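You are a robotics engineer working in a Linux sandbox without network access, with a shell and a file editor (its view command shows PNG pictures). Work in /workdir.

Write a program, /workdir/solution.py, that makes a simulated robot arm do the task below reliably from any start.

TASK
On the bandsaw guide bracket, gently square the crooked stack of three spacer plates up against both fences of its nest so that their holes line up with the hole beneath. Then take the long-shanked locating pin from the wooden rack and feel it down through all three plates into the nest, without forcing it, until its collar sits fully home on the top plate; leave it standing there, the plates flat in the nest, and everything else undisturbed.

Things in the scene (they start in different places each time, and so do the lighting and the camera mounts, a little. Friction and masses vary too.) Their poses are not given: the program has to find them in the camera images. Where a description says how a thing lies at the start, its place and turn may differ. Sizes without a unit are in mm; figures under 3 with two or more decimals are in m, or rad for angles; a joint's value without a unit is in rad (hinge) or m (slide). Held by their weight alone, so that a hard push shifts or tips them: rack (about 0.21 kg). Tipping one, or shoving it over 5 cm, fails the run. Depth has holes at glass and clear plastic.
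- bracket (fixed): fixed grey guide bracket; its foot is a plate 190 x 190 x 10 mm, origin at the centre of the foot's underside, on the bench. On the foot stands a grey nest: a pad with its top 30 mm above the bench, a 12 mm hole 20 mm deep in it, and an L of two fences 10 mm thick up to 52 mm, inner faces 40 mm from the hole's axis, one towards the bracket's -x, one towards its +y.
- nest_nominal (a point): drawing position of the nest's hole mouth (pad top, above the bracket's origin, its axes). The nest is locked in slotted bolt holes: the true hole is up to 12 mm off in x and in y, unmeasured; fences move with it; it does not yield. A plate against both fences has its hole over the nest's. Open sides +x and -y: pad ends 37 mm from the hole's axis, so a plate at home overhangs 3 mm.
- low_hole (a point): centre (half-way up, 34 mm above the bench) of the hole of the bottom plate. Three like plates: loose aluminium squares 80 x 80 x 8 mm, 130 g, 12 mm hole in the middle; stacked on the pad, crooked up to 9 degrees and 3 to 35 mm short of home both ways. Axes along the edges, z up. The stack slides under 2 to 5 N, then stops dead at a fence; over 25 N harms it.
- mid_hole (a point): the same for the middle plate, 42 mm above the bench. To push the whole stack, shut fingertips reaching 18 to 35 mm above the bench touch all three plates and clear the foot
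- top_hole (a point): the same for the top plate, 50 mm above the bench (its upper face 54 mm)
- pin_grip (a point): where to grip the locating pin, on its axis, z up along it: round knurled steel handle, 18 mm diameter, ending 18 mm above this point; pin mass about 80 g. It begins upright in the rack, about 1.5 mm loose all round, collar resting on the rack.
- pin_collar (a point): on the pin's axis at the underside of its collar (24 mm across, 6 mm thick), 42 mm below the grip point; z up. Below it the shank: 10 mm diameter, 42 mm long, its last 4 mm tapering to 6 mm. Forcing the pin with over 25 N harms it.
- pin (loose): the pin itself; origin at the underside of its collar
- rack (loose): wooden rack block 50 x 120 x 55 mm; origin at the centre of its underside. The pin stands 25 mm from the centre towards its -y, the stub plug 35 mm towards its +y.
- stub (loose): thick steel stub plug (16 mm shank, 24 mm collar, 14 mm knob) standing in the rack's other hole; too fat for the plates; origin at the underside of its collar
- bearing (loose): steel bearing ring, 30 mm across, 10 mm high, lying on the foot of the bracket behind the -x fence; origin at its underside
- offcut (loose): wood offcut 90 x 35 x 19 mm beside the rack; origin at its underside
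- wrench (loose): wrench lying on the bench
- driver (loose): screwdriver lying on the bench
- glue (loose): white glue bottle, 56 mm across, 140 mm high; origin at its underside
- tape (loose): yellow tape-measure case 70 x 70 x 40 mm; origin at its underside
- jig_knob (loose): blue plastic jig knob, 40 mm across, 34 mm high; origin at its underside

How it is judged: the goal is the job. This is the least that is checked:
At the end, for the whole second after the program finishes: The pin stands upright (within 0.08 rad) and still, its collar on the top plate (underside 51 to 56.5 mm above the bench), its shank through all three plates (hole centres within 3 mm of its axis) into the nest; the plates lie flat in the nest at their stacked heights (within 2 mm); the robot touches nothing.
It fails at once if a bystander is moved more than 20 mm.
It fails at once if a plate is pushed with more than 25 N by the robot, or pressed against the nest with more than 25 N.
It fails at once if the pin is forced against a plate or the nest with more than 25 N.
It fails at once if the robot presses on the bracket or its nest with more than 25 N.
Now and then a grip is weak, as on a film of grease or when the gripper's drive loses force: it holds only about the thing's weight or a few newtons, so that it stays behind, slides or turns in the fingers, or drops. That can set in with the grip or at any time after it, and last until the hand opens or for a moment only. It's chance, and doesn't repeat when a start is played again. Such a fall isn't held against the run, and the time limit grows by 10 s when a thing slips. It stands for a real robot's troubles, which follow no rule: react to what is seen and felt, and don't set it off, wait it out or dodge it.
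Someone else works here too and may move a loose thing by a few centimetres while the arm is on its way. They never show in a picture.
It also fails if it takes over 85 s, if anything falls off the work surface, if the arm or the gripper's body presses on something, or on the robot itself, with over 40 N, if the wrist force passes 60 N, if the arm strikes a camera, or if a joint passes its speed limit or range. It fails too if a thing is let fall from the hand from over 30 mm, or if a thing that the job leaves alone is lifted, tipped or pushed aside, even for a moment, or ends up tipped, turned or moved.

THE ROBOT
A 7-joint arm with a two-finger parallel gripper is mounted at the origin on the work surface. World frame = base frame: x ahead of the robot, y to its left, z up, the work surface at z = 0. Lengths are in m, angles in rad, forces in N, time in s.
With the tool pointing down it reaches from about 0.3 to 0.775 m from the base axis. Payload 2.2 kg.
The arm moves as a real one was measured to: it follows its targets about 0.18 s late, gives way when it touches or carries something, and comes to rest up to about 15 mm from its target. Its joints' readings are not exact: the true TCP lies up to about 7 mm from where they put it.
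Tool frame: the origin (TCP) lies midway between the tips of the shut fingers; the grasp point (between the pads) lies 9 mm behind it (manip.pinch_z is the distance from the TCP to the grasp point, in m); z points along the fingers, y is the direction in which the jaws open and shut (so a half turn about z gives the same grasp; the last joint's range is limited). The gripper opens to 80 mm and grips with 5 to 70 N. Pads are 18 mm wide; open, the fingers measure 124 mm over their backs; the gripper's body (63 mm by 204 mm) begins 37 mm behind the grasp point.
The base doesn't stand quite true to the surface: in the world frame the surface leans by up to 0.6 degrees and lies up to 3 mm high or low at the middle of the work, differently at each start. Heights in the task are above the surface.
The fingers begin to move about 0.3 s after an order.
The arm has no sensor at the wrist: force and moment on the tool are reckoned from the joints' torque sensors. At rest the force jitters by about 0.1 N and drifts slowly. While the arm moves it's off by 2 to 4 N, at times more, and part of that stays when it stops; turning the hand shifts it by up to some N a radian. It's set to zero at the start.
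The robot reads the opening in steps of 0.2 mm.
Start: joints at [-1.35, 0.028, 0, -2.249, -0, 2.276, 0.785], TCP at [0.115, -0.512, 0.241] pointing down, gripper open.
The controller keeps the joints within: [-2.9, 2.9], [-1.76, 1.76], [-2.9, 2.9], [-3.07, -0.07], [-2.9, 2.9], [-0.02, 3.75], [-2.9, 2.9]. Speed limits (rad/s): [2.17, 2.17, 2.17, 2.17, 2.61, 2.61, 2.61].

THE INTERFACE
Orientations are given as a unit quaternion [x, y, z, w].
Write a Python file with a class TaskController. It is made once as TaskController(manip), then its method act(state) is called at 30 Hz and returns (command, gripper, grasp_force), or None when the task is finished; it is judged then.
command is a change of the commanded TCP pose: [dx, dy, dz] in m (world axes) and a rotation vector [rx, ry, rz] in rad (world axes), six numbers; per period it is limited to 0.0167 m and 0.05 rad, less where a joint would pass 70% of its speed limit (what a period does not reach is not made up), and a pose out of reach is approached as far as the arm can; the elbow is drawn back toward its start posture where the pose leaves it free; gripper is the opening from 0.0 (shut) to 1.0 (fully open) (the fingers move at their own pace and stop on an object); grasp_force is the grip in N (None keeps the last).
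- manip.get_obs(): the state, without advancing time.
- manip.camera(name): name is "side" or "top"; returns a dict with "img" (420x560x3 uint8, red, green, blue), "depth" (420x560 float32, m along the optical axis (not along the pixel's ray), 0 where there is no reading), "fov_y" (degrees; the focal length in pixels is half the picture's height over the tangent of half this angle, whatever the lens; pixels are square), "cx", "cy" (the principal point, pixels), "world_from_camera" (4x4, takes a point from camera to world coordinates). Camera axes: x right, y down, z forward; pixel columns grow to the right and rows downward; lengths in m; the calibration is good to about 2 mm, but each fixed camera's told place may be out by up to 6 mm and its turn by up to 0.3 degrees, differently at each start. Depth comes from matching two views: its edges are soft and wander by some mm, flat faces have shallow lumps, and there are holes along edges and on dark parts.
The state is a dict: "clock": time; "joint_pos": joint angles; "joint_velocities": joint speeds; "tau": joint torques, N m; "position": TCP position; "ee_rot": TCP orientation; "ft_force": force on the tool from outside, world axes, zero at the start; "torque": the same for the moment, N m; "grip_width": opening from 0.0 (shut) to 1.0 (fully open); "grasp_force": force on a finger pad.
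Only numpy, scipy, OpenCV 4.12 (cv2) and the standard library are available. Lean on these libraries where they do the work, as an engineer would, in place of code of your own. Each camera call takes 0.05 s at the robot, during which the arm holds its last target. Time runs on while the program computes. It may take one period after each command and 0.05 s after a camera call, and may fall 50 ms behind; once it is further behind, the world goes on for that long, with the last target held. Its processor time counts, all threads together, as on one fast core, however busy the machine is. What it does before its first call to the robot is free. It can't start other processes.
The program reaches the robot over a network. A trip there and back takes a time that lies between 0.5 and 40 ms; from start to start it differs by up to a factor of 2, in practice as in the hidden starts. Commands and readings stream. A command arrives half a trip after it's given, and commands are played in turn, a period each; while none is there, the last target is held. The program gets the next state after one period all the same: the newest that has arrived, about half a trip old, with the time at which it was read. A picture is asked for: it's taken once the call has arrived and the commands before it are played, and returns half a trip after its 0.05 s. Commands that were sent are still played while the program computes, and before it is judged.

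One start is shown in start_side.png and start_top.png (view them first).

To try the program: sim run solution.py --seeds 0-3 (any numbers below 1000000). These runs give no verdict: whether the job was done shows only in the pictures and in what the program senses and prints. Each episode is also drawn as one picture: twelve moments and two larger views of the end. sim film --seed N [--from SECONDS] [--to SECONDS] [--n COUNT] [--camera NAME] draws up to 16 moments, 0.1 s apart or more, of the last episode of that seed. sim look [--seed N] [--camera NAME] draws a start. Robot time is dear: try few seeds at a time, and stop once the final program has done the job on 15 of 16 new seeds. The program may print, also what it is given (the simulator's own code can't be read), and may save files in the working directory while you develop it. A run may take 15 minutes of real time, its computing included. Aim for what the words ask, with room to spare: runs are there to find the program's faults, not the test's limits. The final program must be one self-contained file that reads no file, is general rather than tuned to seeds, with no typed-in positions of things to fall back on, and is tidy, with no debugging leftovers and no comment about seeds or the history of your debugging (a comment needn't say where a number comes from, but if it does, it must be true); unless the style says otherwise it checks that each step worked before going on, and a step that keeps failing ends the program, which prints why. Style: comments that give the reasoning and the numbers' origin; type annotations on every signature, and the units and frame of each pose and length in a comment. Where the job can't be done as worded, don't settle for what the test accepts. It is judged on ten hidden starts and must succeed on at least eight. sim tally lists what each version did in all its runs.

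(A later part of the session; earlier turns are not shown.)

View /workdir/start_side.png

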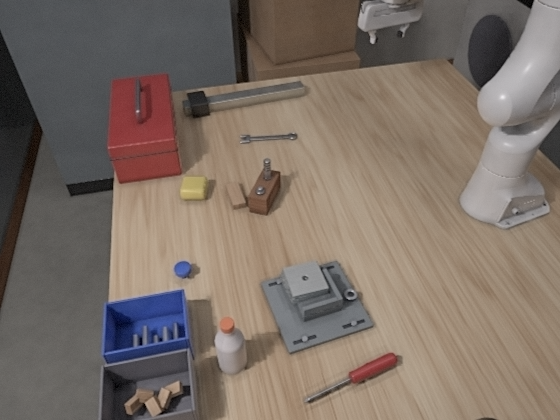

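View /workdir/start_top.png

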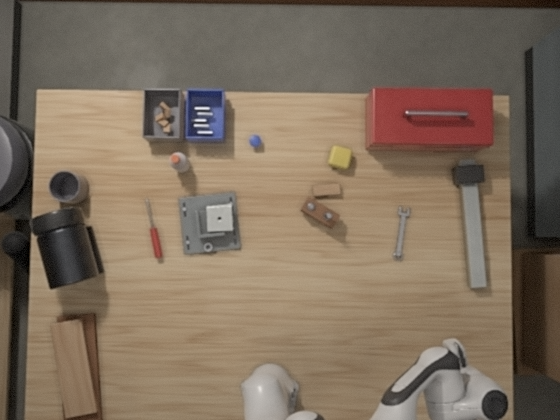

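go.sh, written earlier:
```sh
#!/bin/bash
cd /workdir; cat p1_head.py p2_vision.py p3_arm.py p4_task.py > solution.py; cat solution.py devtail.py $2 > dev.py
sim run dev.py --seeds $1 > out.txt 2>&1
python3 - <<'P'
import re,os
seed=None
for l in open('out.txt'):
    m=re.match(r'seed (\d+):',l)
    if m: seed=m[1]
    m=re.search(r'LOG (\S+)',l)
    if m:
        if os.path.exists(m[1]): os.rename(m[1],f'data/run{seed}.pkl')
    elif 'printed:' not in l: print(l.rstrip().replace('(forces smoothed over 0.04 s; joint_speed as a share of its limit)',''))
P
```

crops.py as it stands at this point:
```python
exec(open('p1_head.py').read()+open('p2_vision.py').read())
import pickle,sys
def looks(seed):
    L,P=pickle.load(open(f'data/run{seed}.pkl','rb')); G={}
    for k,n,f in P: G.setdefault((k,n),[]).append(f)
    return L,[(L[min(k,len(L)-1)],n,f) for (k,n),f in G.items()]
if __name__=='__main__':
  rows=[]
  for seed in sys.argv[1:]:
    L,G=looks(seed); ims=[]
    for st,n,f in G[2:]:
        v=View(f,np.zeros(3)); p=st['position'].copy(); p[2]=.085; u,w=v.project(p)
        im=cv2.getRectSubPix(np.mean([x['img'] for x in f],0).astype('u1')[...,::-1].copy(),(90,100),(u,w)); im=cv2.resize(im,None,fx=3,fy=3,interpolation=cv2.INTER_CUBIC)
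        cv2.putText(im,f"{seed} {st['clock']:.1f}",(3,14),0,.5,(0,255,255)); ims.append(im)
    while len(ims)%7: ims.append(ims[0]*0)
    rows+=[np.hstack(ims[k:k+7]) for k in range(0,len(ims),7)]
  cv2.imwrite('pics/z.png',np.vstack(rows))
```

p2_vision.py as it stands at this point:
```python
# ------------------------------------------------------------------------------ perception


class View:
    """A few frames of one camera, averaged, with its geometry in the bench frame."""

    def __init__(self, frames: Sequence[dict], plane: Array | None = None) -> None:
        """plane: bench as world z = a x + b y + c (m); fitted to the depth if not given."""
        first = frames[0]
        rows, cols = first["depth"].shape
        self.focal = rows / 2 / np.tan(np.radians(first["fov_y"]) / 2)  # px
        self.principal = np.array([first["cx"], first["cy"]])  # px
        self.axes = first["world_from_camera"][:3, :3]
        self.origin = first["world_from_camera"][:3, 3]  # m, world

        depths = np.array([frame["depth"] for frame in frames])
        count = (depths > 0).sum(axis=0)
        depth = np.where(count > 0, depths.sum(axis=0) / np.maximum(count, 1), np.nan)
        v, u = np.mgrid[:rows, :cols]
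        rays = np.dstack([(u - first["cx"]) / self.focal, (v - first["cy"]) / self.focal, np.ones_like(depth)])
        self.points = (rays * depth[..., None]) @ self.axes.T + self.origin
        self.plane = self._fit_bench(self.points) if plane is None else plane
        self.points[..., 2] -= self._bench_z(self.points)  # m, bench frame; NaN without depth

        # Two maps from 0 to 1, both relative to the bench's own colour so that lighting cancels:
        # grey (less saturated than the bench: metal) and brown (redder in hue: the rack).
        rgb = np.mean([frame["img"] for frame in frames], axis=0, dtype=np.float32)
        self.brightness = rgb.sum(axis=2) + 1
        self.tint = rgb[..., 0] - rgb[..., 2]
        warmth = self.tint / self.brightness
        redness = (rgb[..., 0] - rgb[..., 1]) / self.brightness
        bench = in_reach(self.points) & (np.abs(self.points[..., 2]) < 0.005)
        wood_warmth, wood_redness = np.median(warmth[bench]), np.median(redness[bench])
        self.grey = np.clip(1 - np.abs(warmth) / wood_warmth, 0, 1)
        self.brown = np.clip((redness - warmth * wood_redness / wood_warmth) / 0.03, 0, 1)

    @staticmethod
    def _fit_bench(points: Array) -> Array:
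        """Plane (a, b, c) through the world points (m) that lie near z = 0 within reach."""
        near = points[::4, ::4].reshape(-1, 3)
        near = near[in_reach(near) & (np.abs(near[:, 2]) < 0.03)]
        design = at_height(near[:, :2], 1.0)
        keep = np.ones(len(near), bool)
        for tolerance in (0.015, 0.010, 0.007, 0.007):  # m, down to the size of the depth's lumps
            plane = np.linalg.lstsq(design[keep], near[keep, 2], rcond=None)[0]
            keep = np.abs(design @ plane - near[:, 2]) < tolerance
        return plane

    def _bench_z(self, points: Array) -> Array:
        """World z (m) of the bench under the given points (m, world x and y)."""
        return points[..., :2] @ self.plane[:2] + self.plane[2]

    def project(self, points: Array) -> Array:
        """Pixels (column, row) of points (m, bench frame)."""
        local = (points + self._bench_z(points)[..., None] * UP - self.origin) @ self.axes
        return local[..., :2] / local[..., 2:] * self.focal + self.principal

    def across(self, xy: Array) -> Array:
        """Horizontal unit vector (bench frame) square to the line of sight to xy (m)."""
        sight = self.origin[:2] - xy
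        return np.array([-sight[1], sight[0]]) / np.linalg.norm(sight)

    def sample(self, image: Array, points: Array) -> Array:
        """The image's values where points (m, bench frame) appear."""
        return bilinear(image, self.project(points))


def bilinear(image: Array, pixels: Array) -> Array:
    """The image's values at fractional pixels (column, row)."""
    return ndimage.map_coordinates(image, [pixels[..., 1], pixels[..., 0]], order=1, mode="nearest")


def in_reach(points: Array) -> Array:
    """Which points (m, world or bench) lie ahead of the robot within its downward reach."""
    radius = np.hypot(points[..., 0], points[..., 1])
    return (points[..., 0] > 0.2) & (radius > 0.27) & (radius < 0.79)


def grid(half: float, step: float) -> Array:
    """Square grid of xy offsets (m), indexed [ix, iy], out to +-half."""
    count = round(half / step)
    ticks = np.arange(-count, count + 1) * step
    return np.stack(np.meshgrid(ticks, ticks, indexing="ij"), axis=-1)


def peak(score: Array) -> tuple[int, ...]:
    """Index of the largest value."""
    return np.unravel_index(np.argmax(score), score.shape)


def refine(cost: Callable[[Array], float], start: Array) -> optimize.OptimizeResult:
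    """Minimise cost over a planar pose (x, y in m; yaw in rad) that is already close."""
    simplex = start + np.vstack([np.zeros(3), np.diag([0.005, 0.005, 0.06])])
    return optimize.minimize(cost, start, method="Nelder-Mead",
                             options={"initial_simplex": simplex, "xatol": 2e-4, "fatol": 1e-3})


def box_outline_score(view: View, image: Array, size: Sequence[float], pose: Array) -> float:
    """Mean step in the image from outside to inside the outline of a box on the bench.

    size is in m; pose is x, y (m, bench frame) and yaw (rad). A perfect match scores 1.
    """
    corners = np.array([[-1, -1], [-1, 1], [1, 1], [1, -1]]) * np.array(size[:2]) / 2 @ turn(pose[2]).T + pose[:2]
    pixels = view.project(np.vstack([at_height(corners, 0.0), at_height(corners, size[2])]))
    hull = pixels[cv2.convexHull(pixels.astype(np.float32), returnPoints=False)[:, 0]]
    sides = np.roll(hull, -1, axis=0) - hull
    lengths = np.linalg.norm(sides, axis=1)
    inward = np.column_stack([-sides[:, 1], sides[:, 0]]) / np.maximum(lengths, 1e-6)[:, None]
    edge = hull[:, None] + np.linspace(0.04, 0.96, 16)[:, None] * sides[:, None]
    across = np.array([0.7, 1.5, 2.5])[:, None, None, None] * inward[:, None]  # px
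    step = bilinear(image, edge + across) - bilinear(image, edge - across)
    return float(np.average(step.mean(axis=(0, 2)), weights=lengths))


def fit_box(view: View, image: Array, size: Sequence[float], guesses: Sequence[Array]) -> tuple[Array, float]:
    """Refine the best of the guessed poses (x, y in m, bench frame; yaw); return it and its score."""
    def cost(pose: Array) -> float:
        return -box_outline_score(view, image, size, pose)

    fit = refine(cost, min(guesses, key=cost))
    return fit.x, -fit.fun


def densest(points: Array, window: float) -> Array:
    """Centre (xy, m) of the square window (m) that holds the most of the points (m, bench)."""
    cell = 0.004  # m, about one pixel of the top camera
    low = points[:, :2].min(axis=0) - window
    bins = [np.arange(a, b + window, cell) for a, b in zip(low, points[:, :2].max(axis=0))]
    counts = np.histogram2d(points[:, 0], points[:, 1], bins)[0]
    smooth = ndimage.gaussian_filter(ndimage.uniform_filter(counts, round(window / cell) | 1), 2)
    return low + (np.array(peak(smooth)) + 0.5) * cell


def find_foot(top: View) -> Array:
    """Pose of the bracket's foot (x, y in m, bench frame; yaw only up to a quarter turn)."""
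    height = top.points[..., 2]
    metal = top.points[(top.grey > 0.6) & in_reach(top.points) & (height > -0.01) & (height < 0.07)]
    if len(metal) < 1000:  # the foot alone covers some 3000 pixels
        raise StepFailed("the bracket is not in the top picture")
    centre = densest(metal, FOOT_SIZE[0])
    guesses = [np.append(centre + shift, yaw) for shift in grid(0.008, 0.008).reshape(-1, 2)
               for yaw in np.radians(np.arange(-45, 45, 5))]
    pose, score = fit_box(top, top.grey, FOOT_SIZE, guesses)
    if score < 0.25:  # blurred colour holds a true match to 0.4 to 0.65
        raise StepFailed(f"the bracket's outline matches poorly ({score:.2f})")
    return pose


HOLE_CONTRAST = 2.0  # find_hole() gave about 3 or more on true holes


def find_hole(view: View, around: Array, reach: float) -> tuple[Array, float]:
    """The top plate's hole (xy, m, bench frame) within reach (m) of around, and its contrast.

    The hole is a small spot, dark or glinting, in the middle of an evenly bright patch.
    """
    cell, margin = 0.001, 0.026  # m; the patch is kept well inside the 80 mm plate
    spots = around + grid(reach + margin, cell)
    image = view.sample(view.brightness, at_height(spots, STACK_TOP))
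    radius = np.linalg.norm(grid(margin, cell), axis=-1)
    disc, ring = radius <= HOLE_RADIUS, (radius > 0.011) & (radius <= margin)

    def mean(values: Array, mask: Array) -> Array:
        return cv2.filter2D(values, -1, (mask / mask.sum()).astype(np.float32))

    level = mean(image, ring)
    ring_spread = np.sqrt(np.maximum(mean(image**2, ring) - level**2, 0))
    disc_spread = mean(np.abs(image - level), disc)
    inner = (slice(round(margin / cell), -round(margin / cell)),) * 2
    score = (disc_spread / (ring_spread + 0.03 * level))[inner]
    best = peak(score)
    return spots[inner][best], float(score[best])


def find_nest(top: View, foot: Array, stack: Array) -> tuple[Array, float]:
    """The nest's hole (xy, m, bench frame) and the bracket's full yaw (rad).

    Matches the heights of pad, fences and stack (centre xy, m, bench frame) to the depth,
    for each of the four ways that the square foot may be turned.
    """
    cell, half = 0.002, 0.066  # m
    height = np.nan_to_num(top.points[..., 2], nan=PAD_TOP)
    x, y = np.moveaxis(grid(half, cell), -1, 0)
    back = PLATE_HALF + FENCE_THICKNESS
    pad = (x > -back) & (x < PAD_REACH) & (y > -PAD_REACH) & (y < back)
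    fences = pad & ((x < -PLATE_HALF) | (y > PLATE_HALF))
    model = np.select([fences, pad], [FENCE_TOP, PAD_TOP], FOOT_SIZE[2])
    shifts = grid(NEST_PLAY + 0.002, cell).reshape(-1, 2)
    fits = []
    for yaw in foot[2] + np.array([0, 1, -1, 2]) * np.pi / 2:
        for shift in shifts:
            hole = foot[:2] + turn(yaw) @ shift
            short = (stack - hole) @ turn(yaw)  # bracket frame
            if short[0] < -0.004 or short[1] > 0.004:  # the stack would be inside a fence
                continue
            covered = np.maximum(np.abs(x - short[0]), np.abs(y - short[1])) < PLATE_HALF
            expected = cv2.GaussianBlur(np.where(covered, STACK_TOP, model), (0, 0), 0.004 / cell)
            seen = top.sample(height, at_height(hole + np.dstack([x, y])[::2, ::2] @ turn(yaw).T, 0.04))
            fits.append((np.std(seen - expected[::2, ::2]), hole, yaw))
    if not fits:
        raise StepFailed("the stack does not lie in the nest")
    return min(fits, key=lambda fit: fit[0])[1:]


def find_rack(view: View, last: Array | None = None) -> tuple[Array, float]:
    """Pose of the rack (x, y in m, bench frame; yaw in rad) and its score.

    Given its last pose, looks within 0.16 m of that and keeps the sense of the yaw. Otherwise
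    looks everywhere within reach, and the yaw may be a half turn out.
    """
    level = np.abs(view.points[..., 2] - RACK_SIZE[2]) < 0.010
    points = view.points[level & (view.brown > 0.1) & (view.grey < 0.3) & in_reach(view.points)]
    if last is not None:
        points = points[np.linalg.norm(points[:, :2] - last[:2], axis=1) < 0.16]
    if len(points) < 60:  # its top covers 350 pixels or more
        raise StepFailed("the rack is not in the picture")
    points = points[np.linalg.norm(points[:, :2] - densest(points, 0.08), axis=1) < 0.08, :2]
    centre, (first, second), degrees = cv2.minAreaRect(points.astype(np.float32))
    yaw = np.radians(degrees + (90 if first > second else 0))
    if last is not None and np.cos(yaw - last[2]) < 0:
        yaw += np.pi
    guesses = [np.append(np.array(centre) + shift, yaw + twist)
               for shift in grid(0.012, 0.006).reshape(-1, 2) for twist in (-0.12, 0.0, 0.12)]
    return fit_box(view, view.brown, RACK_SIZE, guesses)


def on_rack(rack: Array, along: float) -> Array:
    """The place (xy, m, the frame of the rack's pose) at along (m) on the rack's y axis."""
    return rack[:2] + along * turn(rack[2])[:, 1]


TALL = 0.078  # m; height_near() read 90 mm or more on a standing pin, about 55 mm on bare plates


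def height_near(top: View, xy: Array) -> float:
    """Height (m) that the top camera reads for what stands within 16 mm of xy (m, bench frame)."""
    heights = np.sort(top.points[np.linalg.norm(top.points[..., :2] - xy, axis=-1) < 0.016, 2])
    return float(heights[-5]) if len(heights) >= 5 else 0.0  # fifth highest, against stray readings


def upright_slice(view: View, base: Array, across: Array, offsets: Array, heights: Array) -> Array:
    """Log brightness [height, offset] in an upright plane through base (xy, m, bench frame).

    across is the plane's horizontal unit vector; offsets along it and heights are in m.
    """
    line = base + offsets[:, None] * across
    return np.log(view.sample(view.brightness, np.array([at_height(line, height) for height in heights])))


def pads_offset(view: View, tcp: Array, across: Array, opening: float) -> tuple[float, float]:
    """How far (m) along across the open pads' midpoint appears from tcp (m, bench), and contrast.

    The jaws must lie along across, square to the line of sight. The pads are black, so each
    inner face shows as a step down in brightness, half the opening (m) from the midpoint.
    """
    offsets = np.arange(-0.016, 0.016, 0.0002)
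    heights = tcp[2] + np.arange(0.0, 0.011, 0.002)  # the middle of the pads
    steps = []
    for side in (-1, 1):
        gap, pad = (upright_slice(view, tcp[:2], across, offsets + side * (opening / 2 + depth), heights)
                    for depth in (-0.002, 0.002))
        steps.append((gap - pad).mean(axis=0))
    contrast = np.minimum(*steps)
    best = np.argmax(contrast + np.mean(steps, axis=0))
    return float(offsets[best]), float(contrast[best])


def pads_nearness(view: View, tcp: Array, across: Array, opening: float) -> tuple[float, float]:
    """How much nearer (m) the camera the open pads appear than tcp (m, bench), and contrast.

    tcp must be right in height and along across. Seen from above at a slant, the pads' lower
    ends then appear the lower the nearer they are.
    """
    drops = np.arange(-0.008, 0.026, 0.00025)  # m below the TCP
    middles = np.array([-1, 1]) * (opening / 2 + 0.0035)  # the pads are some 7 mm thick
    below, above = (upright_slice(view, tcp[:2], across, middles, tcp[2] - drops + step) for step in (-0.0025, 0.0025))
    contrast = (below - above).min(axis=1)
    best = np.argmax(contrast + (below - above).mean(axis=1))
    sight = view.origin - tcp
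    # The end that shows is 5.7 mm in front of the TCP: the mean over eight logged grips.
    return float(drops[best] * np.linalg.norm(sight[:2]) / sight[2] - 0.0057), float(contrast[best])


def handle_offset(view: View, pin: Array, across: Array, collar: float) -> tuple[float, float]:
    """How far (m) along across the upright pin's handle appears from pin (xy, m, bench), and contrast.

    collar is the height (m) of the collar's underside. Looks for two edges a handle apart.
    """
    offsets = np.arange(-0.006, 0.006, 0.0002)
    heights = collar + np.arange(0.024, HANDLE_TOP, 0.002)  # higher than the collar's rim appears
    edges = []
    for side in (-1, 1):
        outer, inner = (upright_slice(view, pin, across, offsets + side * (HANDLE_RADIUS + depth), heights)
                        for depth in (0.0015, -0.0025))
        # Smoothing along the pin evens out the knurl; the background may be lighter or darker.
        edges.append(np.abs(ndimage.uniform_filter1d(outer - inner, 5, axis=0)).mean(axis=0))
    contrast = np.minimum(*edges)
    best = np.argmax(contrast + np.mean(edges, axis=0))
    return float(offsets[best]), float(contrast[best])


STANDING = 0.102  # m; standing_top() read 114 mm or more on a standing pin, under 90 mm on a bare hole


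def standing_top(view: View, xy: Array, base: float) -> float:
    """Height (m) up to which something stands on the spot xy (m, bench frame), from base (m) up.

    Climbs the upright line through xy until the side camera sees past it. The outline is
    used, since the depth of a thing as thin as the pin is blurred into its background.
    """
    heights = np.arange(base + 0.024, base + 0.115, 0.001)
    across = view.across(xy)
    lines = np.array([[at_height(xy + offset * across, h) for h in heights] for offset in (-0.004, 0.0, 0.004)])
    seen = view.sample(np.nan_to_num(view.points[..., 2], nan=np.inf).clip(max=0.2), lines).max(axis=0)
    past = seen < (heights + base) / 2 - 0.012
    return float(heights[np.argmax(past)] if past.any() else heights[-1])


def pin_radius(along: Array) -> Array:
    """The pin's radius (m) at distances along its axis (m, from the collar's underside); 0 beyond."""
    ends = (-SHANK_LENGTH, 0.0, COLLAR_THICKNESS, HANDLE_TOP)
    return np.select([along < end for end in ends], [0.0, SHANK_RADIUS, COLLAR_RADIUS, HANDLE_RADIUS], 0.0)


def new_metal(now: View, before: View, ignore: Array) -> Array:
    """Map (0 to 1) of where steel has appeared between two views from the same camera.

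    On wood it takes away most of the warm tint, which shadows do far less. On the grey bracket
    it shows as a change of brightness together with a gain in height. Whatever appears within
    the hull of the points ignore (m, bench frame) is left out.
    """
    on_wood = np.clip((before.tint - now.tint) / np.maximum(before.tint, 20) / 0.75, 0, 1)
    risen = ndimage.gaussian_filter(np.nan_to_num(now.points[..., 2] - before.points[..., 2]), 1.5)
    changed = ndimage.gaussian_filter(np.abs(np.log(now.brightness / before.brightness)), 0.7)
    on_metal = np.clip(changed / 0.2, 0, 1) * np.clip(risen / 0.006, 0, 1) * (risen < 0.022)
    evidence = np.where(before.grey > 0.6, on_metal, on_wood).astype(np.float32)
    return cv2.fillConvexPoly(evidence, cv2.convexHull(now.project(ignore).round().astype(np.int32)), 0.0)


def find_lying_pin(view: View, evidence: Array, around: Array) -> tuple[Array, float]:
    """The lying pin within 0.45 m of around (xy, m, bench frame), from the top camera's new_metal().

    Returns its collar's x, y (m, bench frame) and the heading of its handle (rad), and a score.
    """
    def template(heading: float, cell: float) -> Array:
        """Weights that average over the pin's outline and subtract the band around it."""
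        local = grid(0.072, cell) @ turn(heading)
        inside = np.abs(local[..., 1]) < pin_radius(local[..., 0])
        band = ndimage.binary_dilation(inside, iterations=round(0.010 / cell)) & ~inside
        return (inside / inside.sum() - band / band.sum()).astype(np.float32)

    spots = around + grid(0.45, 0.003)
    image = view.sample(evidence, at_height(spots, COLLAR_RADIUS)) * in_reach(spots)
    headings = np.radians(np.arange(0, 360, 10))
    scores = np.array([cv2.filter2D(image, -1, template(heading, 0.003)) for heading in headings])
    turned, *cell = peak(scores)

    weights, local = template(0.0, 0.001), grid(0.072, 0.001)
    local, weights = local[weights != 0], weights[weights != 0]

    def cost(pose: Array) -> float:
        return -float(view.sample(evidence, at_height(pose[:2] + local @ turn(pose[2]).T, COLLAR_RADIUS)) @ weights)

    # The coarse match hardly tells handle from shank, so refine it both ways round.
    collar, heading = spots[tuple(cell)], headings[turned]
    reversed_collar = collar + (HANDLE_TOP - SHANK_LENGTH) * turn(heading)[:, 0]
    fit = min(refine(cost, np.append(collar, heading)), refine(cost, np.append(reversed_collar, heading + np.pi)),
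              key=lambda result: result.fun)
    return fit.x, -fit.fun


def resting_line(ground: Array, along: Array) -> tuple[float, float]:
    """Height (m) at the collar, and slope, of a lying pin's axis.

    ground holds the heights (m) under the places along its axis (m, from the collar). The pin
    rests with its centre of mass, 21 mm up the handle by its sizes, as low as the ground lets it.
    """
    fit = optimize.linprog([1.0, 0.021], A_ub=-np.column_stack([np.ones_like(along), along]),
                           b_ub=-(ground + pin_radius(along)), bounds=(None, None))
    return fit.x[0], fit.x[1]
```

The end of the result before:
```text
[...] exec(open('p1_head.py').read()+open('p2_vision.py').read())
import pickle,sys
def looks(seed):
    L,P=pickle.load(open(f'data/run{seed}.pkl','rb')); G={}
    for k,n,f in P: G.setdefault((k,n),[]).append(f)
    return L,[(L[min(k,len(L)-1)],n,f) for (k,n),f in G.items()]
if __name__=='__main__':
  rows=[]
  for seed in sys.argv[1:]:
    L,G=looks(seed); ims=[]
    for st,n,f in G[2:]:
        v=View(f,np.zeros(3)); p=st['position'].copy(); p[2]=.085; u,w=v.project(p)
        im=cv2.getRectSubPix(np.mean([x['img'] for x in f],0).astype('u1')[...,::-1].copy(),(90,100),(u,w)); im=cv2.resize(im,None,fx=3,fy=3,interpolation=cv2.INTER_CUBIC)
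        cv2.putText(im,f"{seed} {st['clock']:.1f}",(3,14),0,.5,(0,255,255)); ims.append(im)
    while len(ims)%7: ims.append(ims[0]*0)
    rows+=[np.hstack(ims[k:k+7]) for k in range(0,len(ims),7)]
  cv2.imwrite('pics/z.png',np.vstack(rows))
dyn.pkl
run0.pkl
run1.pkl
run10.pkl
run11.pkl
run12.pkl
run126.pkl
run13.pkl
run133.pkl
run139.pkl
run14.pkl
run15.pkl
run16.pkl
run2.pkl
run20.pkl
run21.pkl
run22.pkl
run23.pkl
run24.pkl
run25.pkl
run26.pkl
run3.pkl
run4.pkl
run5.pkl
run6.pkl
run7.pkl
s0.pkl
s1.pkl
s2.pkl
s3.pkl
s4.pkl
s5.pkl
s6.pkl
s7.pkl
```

```bash
cd /workdir && cat > exp6.py <<'P'

_B2 = TaskController
class TaskController(_B2):
    def act(s, st):
        r = super().act(st)
        if st['clock'] > 31.5: s.dump(); return None
        return r
P
./go.sh 210 exp6.py
```

```text
seed 210: ran (32.84 s, 0.17 s of it while the program computed)
  peaks : {'wrist_N': 9.46, 'joint_speed': 0.53}
      0.0 s  DBG heights 103 63 63 57 yaw 22
      0.0 s  nest at [ 0.375 -0.263], turned 5 deg; stack [35. 17.] mm short
      2.4 s  DBG again [1. 0.] 5.1
      5.5 s  DBG height -0.8
      5.5 s  DBG gap 20 room 260 clear True
     12.7 s  DBG press 0 23.3
     12.7 s  DBG gap 20 room 123 clear True
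     20.0 s  DBG press 1 14.8
     20.0 s  DBG gap 9 room 248 clear True
     25.9 s  DBG press 0 -0.0
     27.0 s  DBG hole contrast 5.9 miss [6.832 6.576] change [4. 5.]
     27.0 s  stack squared; hole felt at [ 0.387 -0.264]
     29.6 s  DBG rack [614.25  285.566  23.274] top 97
     29.6 s  the pin is not in the rack
seed 210 drawn, picture: /workdir/pics/film_110_210.png
1 run
```

```bash
cd /workdir && cat > t12.py <<'P'
exec(open('crops.py').read().split("if __name__")[0])
L,G=looks(210)
side0=View(G[1][2]); top=View(G[0][2])
st,n,f=G[-1]; v=View(f,side0.plane)
r0,_=find_rack(top); print(r0*[1e3,1e3,57.3])
ims=[]
for w in (side0,v):
    r,s=find_rack(w,r0); p=on_rack(r,PIN_IN_RACK); print(r*[1e3,1e3,57.3],s,standing_top(w,p,.055), handle_offset(w,p,w.across(p),.055))
    print([round(standing_top(w,p+w.across(p)*o/1e3,.055)*1e3) for o in range(-8,9,2)])
    u,x=w.project(at_height(p,.07)); c=np.array([u,x]).round(); K=6
    def crop(a): return cv2.resize(a[int(c[1])-45:int(c[1])+55,int(c[0])-45:int(c[0])+55],None,fx=K,fy=K,interpolation=cv2.INTER_NEAREST)
    ff=G[1][2] if w is side0 else f
    im=crop(np.mean([x['img'] for x in ff],0).astype('u1')[...,::-1].copy())
    h=crop(cv2.applyColorMap((np.nan_to_num(w.points[...,2],nan=0.15).clip(0,.15)/.15*255).astype('u1'),cv2.COLORMAP_JET))
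    corners=np.array([[-1,-1],[-1,1],[1,1],[1,-1]])*np.array(RACK_SIZE[:2])/2@turn(r[2]).T+r[:2]
    for a in (im,h):
        q=lambda P:((w.project(P)-c+45.5)*K).astype(np.int32)
        cv2.polylines(a,[q(at_height(corners,.055))],True,(255,255,255))
        for o in(-.004,0,.004): cv2.polylines(a,[q(np.array([at_height(p+o*w.across(p),z) for z in(.079,.115)]))],False,(255,255,255))
    ims.append(np.hstack([im,h]))
cv2.imwrite('pics/z.png',np.vstack(ims))
P
python3 t12.py
```

View /workdir/pics/z.png

```text
[620.47285935 251.41456856  21.68817208]
[614.26394699 285.19341529  23.58319368] 0.27087452449373706 0.09600000000000002 (0.004599999999999981, 0.1271270364522934)
[157, 157, 155, 120, 96, 88, 82, 81, 79]
[614.24975494 285.56589781  23.27422412] 0.26653931530099495 0.09700000000000002 (0.004399999999999982, 0.15907864272594452)
[157, 156, 139, 130, 97, 87, 83, 81, 79]
```

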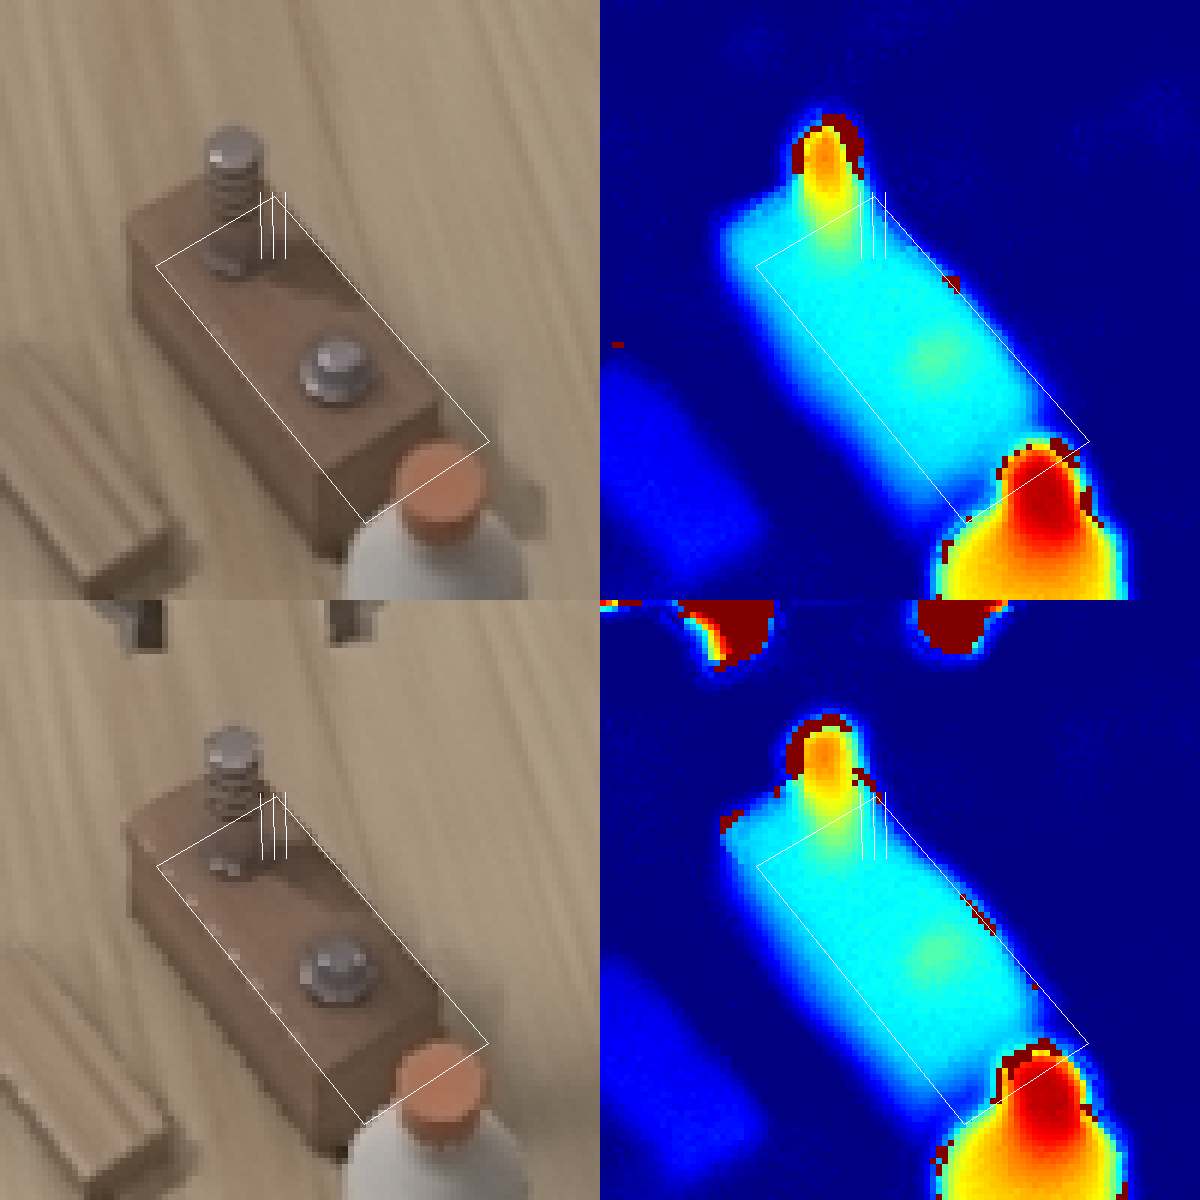

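```bash
cd /workdir && cat exp4.py t10.py t11.py | head -120; ls -la data | head -60; df -h . | tail -1
```

```text

_B2=TaskController
class TaskController(_B2):
    def job(self):
        self.survey()
        return
        yield
    def dump(s): pass
exec(open('full.py').read())
import pickle,sys
np.set_printoptions(precision=1,suppress=True,linewidth=200)
def looks(seed):
    L,P=pickle.load(open(f'data/run{seed}.pkl','rb')); G={}
    for k,n,f in P: G.setdefault((k,n),[]).append(f)
    return L,[(L[min(k,len(L)-1)],n,f) for (k,n),f in G.items()]
rows=[]
for seed in (126,139,20):
    L,G=looks(seed); pl=View(G[1][2]).plane; k=[i for i,l in enumerate(L) if l['grasp_force']>20][0]
    j=k
    while L[j-1]['grasp_force']>.02: j-=1
    e=((L[j]['grip_width']+L[j-1]['grip_width'])*40-18)/2
    st,n,f=[g for g in G[2:] if len(g[2])==3 and g[0]['clock']<L[k]['clock']][-1]; v=View(f,pl); p=st['position']; gp=L[k]['position']; bench=L[k]['goal'][2]-(.097-.0088)
    r=find_rack(v,p[:2])[0]; pin=min(pin_places(r),key=lambda q:np.linalg.norm(q-p[:2])); a=v.across(pin); los=np.array([a[1],-a[0]]); tan=(v.origin[2]-.13)/np.linalg.norm(v.origin[:2]-pin)
    base=at_height(pin+(p-gp)[:2],p[2]-bench); o,_=pads_offset(v,base,a,.05)
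    hs=np.arange(-.026,.008,.00025); sl=lambda d:upright_slice(v,base[:2],a,np.array([o-.0285,o+.0285]),base[2]+hs+d)
    step=sl(-.0025)-sl(.0025); h=hs[np.argmax(step.min(1)+step.mean(1))]; pred=(-h/tan-.009)  # hand nearer the camera than pin
    r2=find_rack(View(G[-1][2] if G[-1][1]=='side' else G[-2][2],pl),r[:2])[0]; pin2=min(pin_places(r2),key=lambda q:np.linalg.norm(q-pin))
    print(seed,'|e| %.1f pred %.1f rack moved %.1f %.1f tan %.2f'%(e,pred*1e3,(pin2-pin)@los*1e3,(pin2-pin)@a*1e3,tan),step.min(1).max().round(2))
    if seed in(126,139,20):
        A,B=[np.mean([x['img'] for x in g[2]],0)[120:400,120:420,::-1] for g in(G[1],G[-1])]; rows.append(cv2.resize(np.clip(128+2*(B-A),0,255).astype('u1'),None,fx=2,fy=2))
cv2.imwrite('pics/z.png',np.hstack(rows))
from crops import *
rows=[]
for seed,p in (('10',(.592,.074)),('11',(.452,-.065)),('12',(.681,-.048)),('13',(.536,-.044)),('14',(.352,-.226)),('16',(.441,-.25))):
    L,G=looks(seed); t0=View(G[0][2]); g=[x for x in G if x[1]=='top'][1]; t1=View(g[2],t0.plane); u=t1.project(at_height(np.array(p),.012))
    A,B=[np.mean([x['img'] for x in f],0) for f in(G[0][2],g[2])]
    ims=[B[...,::-1]]+[np.dstack([m*255]*3) for m in(.3+t1.grey-t0.grey,.5+np.log(t1.brightness/t0.brightness),.3+((A[...,0]-A[...,2])-(B[...,0]-B[...,2]))/50,.3+np.nan_to_num(t1.points[...,2]-t0.points[...,2])/.025)]
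    rows.append(np.vstack([cv2.resize(cv2.getRectSubPix(np.clip(i,0,255).astype('u1'),(61,51),tuple(u)),None,fx=4,fy=4,interpolation=cv2.INTER_CUBIC) for i in ims]))
cv2.imwrite('pics/z.png',np.hstack(rows))
total 1201220
drwxr-xr-x 2 agent agent     4096 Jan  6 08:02 .
drwxr-xr-x 5 agent agent     4096 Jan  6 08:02 ..
-rw-r--r-- 1 agent agent 46801411 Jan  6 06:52 dyn.pkl
-rw-r--r-- 1 agent agent 34014505 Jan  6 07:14 run0.pkl
-rw-r--r-- 1 agent agent 33861615 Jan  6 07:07 run1.pkl
-rw-r--r-- 1 agent agent 46278823 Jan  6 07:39 run10.pkl
-rw-r--r-- 1 agent agent 46138349 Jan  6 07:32 run11.pkl
-rw-r--r-- 1 agent agent 46184142 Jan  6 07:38 run12.pkl
-rw-r--r-- 1 agent agent 37425159 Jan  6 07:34 run126.pkl
-rw-r--r-- 1 agent agent 46156973 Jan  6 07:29 run13.pkl
-rw-r--r-- 1 agent agent 34111514 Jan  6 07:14 run133.pkl
-rw-r--r-- 1 agent agent 37439127 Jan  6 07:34 run139.pkl
-rw-r--r-- 1 agent agent 62645244 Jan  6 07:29 run14.pkl
-rw-r--r-- 1 agent agent 36607904 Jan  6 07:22 run15.pkl
-rw-r--r-- 1 agent agent 42774262 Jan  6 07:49 run16.pkl
-rw-r--r-- 1 agent agent 34030801 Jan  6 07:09 run2.pkl
-rw-r--r-- 1 agent agent 57511896 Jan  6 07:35 run20.pkl
-rw-r--r-- 1 agent agent 37325813 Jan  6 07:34 run21.pkl
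-rw-r--r-- 1 agent agent 22115626 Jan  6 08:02 run210.pkl
-rw-r--r-- 1 agent agent 37284685 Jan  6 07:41 run22.pkl
-rw-r--r-- 1 agent agent 37331245 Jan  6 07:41 run23.pkl
-rw-r--r-- 1 agent agent 37362294 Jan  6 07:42 run24.pkl
-rw-r--r-- 1 agent agent 37297101 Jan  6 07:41 run25.pkl
-rw-r--r-- 1 agent agent 50744913 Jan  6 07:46 run26.pkl
-rw-r--r-- 1 agent agent 34078922 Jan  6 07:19 run3.pkl
-rw-r--r-- 1 agent agent 34061850 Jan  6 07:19 run4.pkl
-rw-r--r-- 1 agent agent 34081250 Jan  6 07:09 run5.pkl
-rw-r--r-- 1 agent agent 34017609 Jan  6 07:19 run6.pkl
-rw-r--r-- 1 agent agent 34186028 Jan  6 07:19 run7.pkl
-rw-r--r-- 1 agent agent 19761247 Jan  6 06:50 s0.pkl
-rw-r--r-- 1 agent agent 19761247 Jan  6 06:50 s1.pkl
-rw-r--r-- 1 agent agent 19761247 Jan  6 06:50 s2.pkl
-rw-r--r-- 1 agent agent 19761247 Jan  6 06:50 s3.pkl
-rw-r--r-- 1 agent agent 19761247 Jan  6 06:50 s4.pkl
-rw-r--r-- 1 agent agent 19761247 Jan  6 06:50 s5.pkl
-rw-r--r-- 1 agent agent 19761247 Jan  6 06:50 s6.pkl
-rw-r--r-- 1 agent agent 19761247 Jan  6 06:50 s7.pkl
/dev/vda        252G  3.7G   78G   5% /
```

```bash
cd /workdir && cat > exp7.py <<'P'

_B2=TaskController
class TaskController(_B2):
    def job(self):
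        self.look("top", 3), self.look("side", 3)
        return
        yield
P
mkdir -p keep; cp data/run126.pkl data/run133.pkl data/run139.pkl keep/
time ./go.sh 300-347 exp7.py | tail -3
cat > t13.py <<'P'
exec(open('crops.py').read().split("if __name__")[0])
import sys
seeds=[210]+list(range(300,348)); ims=[]
for s in seeds:
    L,G=looks(s); top,side=View(G[0][2]),View(G[1][2])
    r0,s0=find_rack(top)
    if height_near(top,on_rack(r0,-PIN_IN_RACK))>height_near(top,on_rack(r0,PIN_IN_RACK)): r0[2]+=np.pi
    r,sc=find_rack(side,r0); p=on_rack(r,PIN_IN_RACK); d=(r-r0)*[1e3,1e3,57.3]; d[2]=(d[2]+180)%360-180
    h=handle_offset(side,p,side.across(p),.055)
    print(s,r0[:2].round(2),'d',d.round(1),'sc %.2f %.2f top %.0f handle %.1f %.2f'%(s0,sc,standing_top(side,p,.055)*1e3,h[0]*1e3,h[1]))
    c=side.project(at_height(r[:2],.05)).round(); K=2
    im=cv2.resize(cv2.getRectSubPix(np.mean([x['img'] for x in G[1][2]],0).astype('u1')[...,::-1].copy(),(91,91),tuple(c)),None,fx=K,fy=K,interpolation=cv2.INTER_CUBIC)
    corners=np.array([[-1,-1],[-1,1],[1,1],[1,-1]])*np.array(RACK_SIZE[:2])/2@turn(r[2]).T+r[:2]
    cv2.polylines(im,[((side.project(at_height(corners,.055))-c+45.5)*K).round().astype(np.int32)],True,(0,255,0)); cv2.putText(im,str(s),(3,14),0,.5,(0,255,255)); ims.append(im)
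cv2.imwrite('pics/z.png',np.vstack([np.hstack(ims[k:k+7]) for k in range(0,49,7)]))
P
python3 t13.py
```

View /workdir/pics/z.png

```text
seed 347: ran (1.74 s)
  peaks : {'wrist_N': 0.11, 'joint_speed': 0.0}
48 run
210 [0.62 0.25] d [-6.2 33.8  1.9] sc 0.41 0.27 top 96 handle 4.6 0.13
300 [0.61 0.25] d [-2.7 -1.5 -1. ] sc 0.35 0.48 top 126 handle -0.6 0.11
301 [0.62 0.11] d [ 2.6  8.8 -0.9] sc 0.46 0.55 top 131 handle -0.8 0.43
302 [0.62 0.24] d [-6.5  4.7 -0.4] sc 0.53 0.62 top 131 handle 0.2 0.32
303 [0.48 0.1 ] d [-5.4  3.3  0.5] sc 0.44 0.51 top 125 handle -0.4 0.42
304 [ 0.43 -0.08] d [-3.3 -8.2  0.2] sc 0.56 0.65 top 122 handle 0.2 0.35
305 [0.52 0.24] d [ -5.8 -16.   -0.3] sc 0.58 0.66 top 127 handle -1.0 0.50
306 [0.48 0.21] d [-5.9 -8.4  0.5] sc 0.44 0.44 top 126 handle 0.4 0.19
307 [ 0.43 -0.27] d [-1.7 -5.7 -2. ] sc 0.47 0.43 top 113 handle -1.6 0.36
308 [0.49 0.05] d [-4.2  0.4 -0.5] sc 0.42 0.53 top 123 handle -0.0 0.20
309 [ 0.61 -0.08] d [-11.2  11.6  -0.1] sc 0.35 0.46 top 125 handle -0.6 0.17
310 [ 0.46 -0.16] d [-14.9  -4.6  -1.1] sc 0.64 0.51 top 117 handle -0.0 0.23
311 [ 0.56 -0.05] d [-9.3 -2.6 -0.4] sc 0.44 0.43 top 114 handle 0.2 0.39
312 [ 0.41 -0.07] d [13.2 -0.7 -1.4] sc 0.54 0.62 top 121 handle -0.2 0.64
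313 [ 0.62 -0.07] d [ -7.7 -13.   -0.4] sc 0.27 0.37 top 120 handle -0.2 0.35
314 [0.53 0.17] d [ 5.8  1.  -2. ] sc 0.40 0.51 top 130 handle 1.6 0.22
315 [ 0.47 -0.06] d [ 4.5  5.3 -0.7] sc 0.58 0.66 top 126 handle -0.8 0.46
316 [ 0.4  -0.18] d [11.   2.5 -0.6] sc 0.67 0.69 top 121 handle 0.8 0.52
317 [0.61 0.06] d [-2.8 -2.7 -0.3] sc 0.26 0.49 top 124 handle 0.6 0.28
318 [ 0.47 -0.06] d [10.5  2.2  0.2] sc 0.51 0.53 top 130 handle 0.2 0.27
319 [0.54 0.14] d [ 1.1 -6.7 -1.4] sc 0.54 0.62 top 126 handle -0.8 0.36
320 [0.57 0.17] d [ 7.2 -5.6 -0.6] sc 0.53 0.54 top 128 handle -1.0 0.32
321 [0.54 0.12] d [ 3.3 -6.6  1. ] sc 0.50 0.53 top 133 handle -0.4 0.25
322 [0.46 0.06] d [-1.9  8.   0.6] sc 0.48 0.65 top 121 handle 0.4 0.28
323 [0.48 0.08] d [ 1.   7.4 -0.5] sc 0.63 0.47 top 122 handle -0.4 0.39
324 [0.56 0.26] d [-8.5 -2.3 -0.7] sc 0.36 0.44 top 126 handle 0.2 0.18
325 [ 0.42 -0.2 ] d [-1.  -0.7 -1.7] sc 0.47 0.40 top 129 handle 0.2 0.41
326 [ 0.6  -0.25] d [-0.3  0.2  1. ] sc 0.50 0.58 top 121 handle -0.4 0.20
327 [ 0.61 -0.24] d [ 3.4 -1.2  0.3] sc 0.51 0.56 top 121 handle -1.0 0.09
328 [ 0.56 -0.25] d [ 8.3  2.6 -1.6] sc 0.43 0.50 top 127 handle -0.6 0.46
329 [0.5  0.21] d [11.3 12.9  0.1] sc 0.46 0.64 top 125 handle -0.4 0.19
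330 [ 0.66 -0.25] d [-7.7  0.7  1. ] sc 0.52 0.50 top 127 handle -0.6 0.27
331 [0.55 0.07] d [-1.5  2.9  0.6] sc 0.53 0.54 top 127 handle -0.2 0.13
332 [ 0.47 -0.23] d [ 0.  -1.2  0.7] sc 0.31 0.51 top 121 handle -0.4 0.39
333 [0.52 0.27] d [1.  0.5 0.4] sc 0.43 0.49 top 126 handle -0.2 0.33
334 [ 0.51 -0.09] d [-1.1  5.5 -0.9] sc 0.33 0.58 top 120 handle 0.2 0.55
335 [0.47 0.14] d [-0.7  6.6 -0.1] sc 0.17 0.23 top 121 handle 0.2 0.36
336 [0.52 0.19] d [ 8.1 -0.   1.2] sc 0.52 0.58 top 130 handle -0.4 0.34
337 [0.5  0.05] d [-3.9  2.8 -0.9] sc 0.46 0.54 top 124 handle 0.4 0.31
338 [0.49 0.1 ] d [-6.4  9.9  1. ] sc 0.30 0.38 top 125 handle -0.8 0.31
339 [0.61 0.2 ] d [ 0.3 -7.7 -0.2] sc 0.53 0.57 top 126 handle -0.8 0.19
340 [ 0.53 -0.06] d [10.3 -9.5 -0.8] sc 0.46 0.60 top 126 handle 1.8 0.35
341 [0.58 0.21] d [-9.   0.8 -1.1] sc 0.21 0.31 top 126 handle -0.2 0.12
342 [ 0.48 -0.03] d [-3.6  4.4  0.2] sc 0.37 0.44 top 123 handle 0.6 0.27
343 [ 0.43 -0.12] d [  9.8 -12.3   0.1] sc 0.61 0.59 top 123 handle -0.0 0.60
344 [ 0.57 -0.22] d [-0.4 -1.2  0.5] sc 0.36 0.56 top 120 handle 1.8 0.27
345 [0.56 0.1 ] d [-2.5 -5.3  0.7] sc 0.45 0.52 top 128 handle 0.2 0.21
346 [ 0.45 -0.06] d [ 2.  -5.7  0.4] sc 0.57 0.69 top 125 handle 1.0 0.41
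347 [ 0.6  -0.03] d [12.1  1.2  0.3] sc 0.50 0.56 top 122 handle 0.8 0.37

real	1m29.527s
user	0m0.061s
sys	0m0.018s
```

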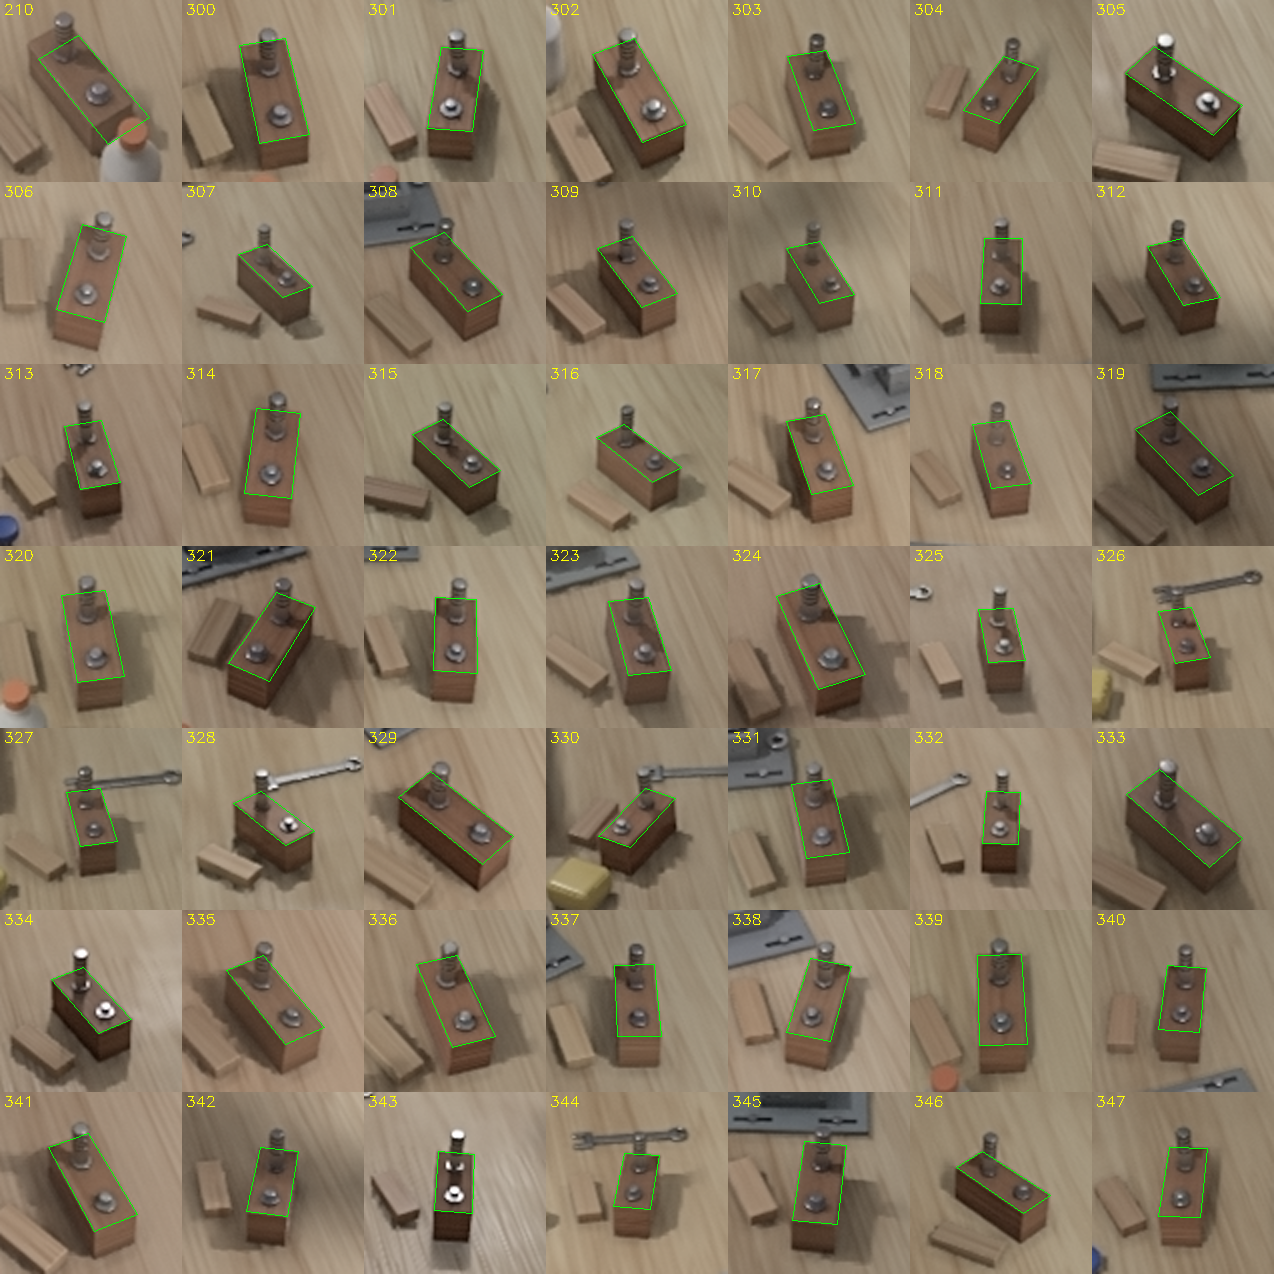

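```bash
cd /workdir && cp p2_vision.py p2_old.py && python3 - <<'P'
def rep(f,a,b):
    s=open(f).read(); assert s.count(a)==1,(f,a); open(f,'w').write(s.replace(a,b))
rep('p2_vision.py','''/ 0.03, 0, 1)

''','''/ 0.03, 0, 1)
        # What is taller than the stub may hide the rack, and the bottle's orange cap would pass
        # for it. Leave the colour unknown there, and 4 px around for the depth's soft edges.
        self.brown[ndimage.binary_dilation(self.points[..., 2] > STUB_TOP, iterations=4)] = np.nan

''')
rep('p2_vision.py','''    size is in m; pose is x, y (m, bench frame) and yaw (rad). A perfect match scores 1.
''','''    size is in m; pose is x, y (m, bench frame) and yaw (rad). A perfect match scores 1.
    Where the image is NaN the outline counts neither for nor against.
''')
rep('p2_vision.py','''    step = bilinear(image, edge + across) - bilinear(image, edge - across)
''','''    step = np.nan_to_num(bilinear(image, edge + across) - bilinear(image, edge - across))
''')
P
cat > t14.py <<'P'
import pickle,copy
def load(f):
    d={}; exec(open('p1_head.py').read()+open(f).read(),d); return d
O,N=load('p2_old.py'),load('p2_vision.py')
exec(open('crops.py').read().split("if __name__")[0])
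def fit(M,ft,fs):
    top,side=M['View'](ft),M['View'](fs); r0,s0=M['find_rack'](top)
    if height_near(top,on_rack(r0,-PIN_IN_RACK))>height_near(top,on_rack(r0,PIN_IN_RACK)): r0[2]+=np.pi
    r,s=M['find_rack'](side,r0); p=on_rack(r,PIN_IN_RACK)
    return on_rack(r0,PIN_IN_RACK),p,handle_offset(side,p,side.across(p),.055)[0],standing_top(side,p,.055),s0,s,side
D=[];H=[]
for s in [210]+list(range(300,348)):
    L,G=looks(s); a,b=fit(O,G[0][2],G[1][2]),fit(N,G[0][2],G[1][2])
    D.append(np.r_[b[0]-a[0],b[1]-a[1]]*1e3); H.append([a[2]*1e3,b[2]*1e3,b[3]*1e3,b[4],b[5]])
D,H=np.array(D),np.array(H); np.set_printoptions(precision=2,suppress=True,linewidth=160)
print('210',D[0],H[0]); print(D[1:].mean(0),D[1:].std(0),np.abs(D[1:]).max(0)); print(H[1:].mean(0),H[1:].std(0),H[1:].min(0))
# paste the bottle in front of the rack
L,G=looks(210); v=View(G[1][2]); cap=v.project(np.array([.60,.37,.14]))
hgt=np.nan_to_num(v.points[...,2]); lab,_=ndimage.label(hgt>.07); vv,uu=np.mgrid[:420,:560]
k=lab[(1050-675)*420//450,(922-600)*560//600]; core=lab==k; m=ndimage.binary_dilation(core,iterations=2); top_px=np.array([uu[core][np.argmin(vv[core])],vv[core].min()]); print(core.sum(),top_px)
src=G[1][2]; rng=np.random.default_rng(0); E=[]
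for s in (300,302,305,306,320,324,329,333,335,336,339,341,314,319):
    L,G=looks(s); ref=fit(N,G[0][2],G[1][2]); side=ref[-1]; r,_=N['find_rack'](side,np.r_[ref[1],0.])
    for t in range(5):
        tgt=side.project(at_height(r[:2],.055))+[rng.uniform(-25,25),rng.uniform(3,25)]; du,dv=(tgt-top_px).round().astype(int); fs=copy.deepcopy(G[1][2])
        ok=m&(vv+dv<420); idx=(vv[ok]+dv,uu[ok]+du)
        for f,g in zip(fs,src):
            f['img'][idx]=g['img'][ok]
            ray=np.c_[(idx[1]-f['cx'])/side.focal,(idx[0]-f['cy'])/side.focal,np.ones(ok.sum())]@side.axes.T
            f['depth'][idx]=np.where(g['depth'][ok]>0,np.minimum((hgt[ok]+side.plane@[.55,.3,1]-side.origin[2])/ray[:,2],np.where(f['depth'][idx]>0,f['depth'][idx],9)),0)
        E.append([np.linalg.norm(fit(M,G[0][2],fs)[1]-ref[1])*1e3 for M in (O,N)])
E=np.array(E); print(np.sort(E[:,0])[-20:]); print(np.sort(E[:,1])[-20:])
P
python3 t14.py
```

```text
210 [ -1.96  -0.85   7.49 -19.85] [  4.6   -1.   134.     0.34   0.22]
[-0.3   0.01 -0.12 -0.11] [1.11 0.77 0.28 0.36] [3.38 2.13 0.89 1.12]
[ -0.06  -0.14 124.27   0.4    0.48] [0.71 0.79 4.17 0.1  0.09] [ -1.6   -1.6  113.     0.16   0.22]
885 [294 345]
[ 2.49  2.66  3.59  3.72  3.9   4.12  4.29  4.7   4.73  5.15  5.22  6.    6.    7.    7.41 13.02 14.07 15.06 18.18 34.57]
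[1.21 1.23 1.23 1.24 1.43 1.62 1.63 1.69 1.93 2.47 2.49 2.53 2.55 2.7  2.75 3.36 3.48 4.24 5.58 8.38]
```

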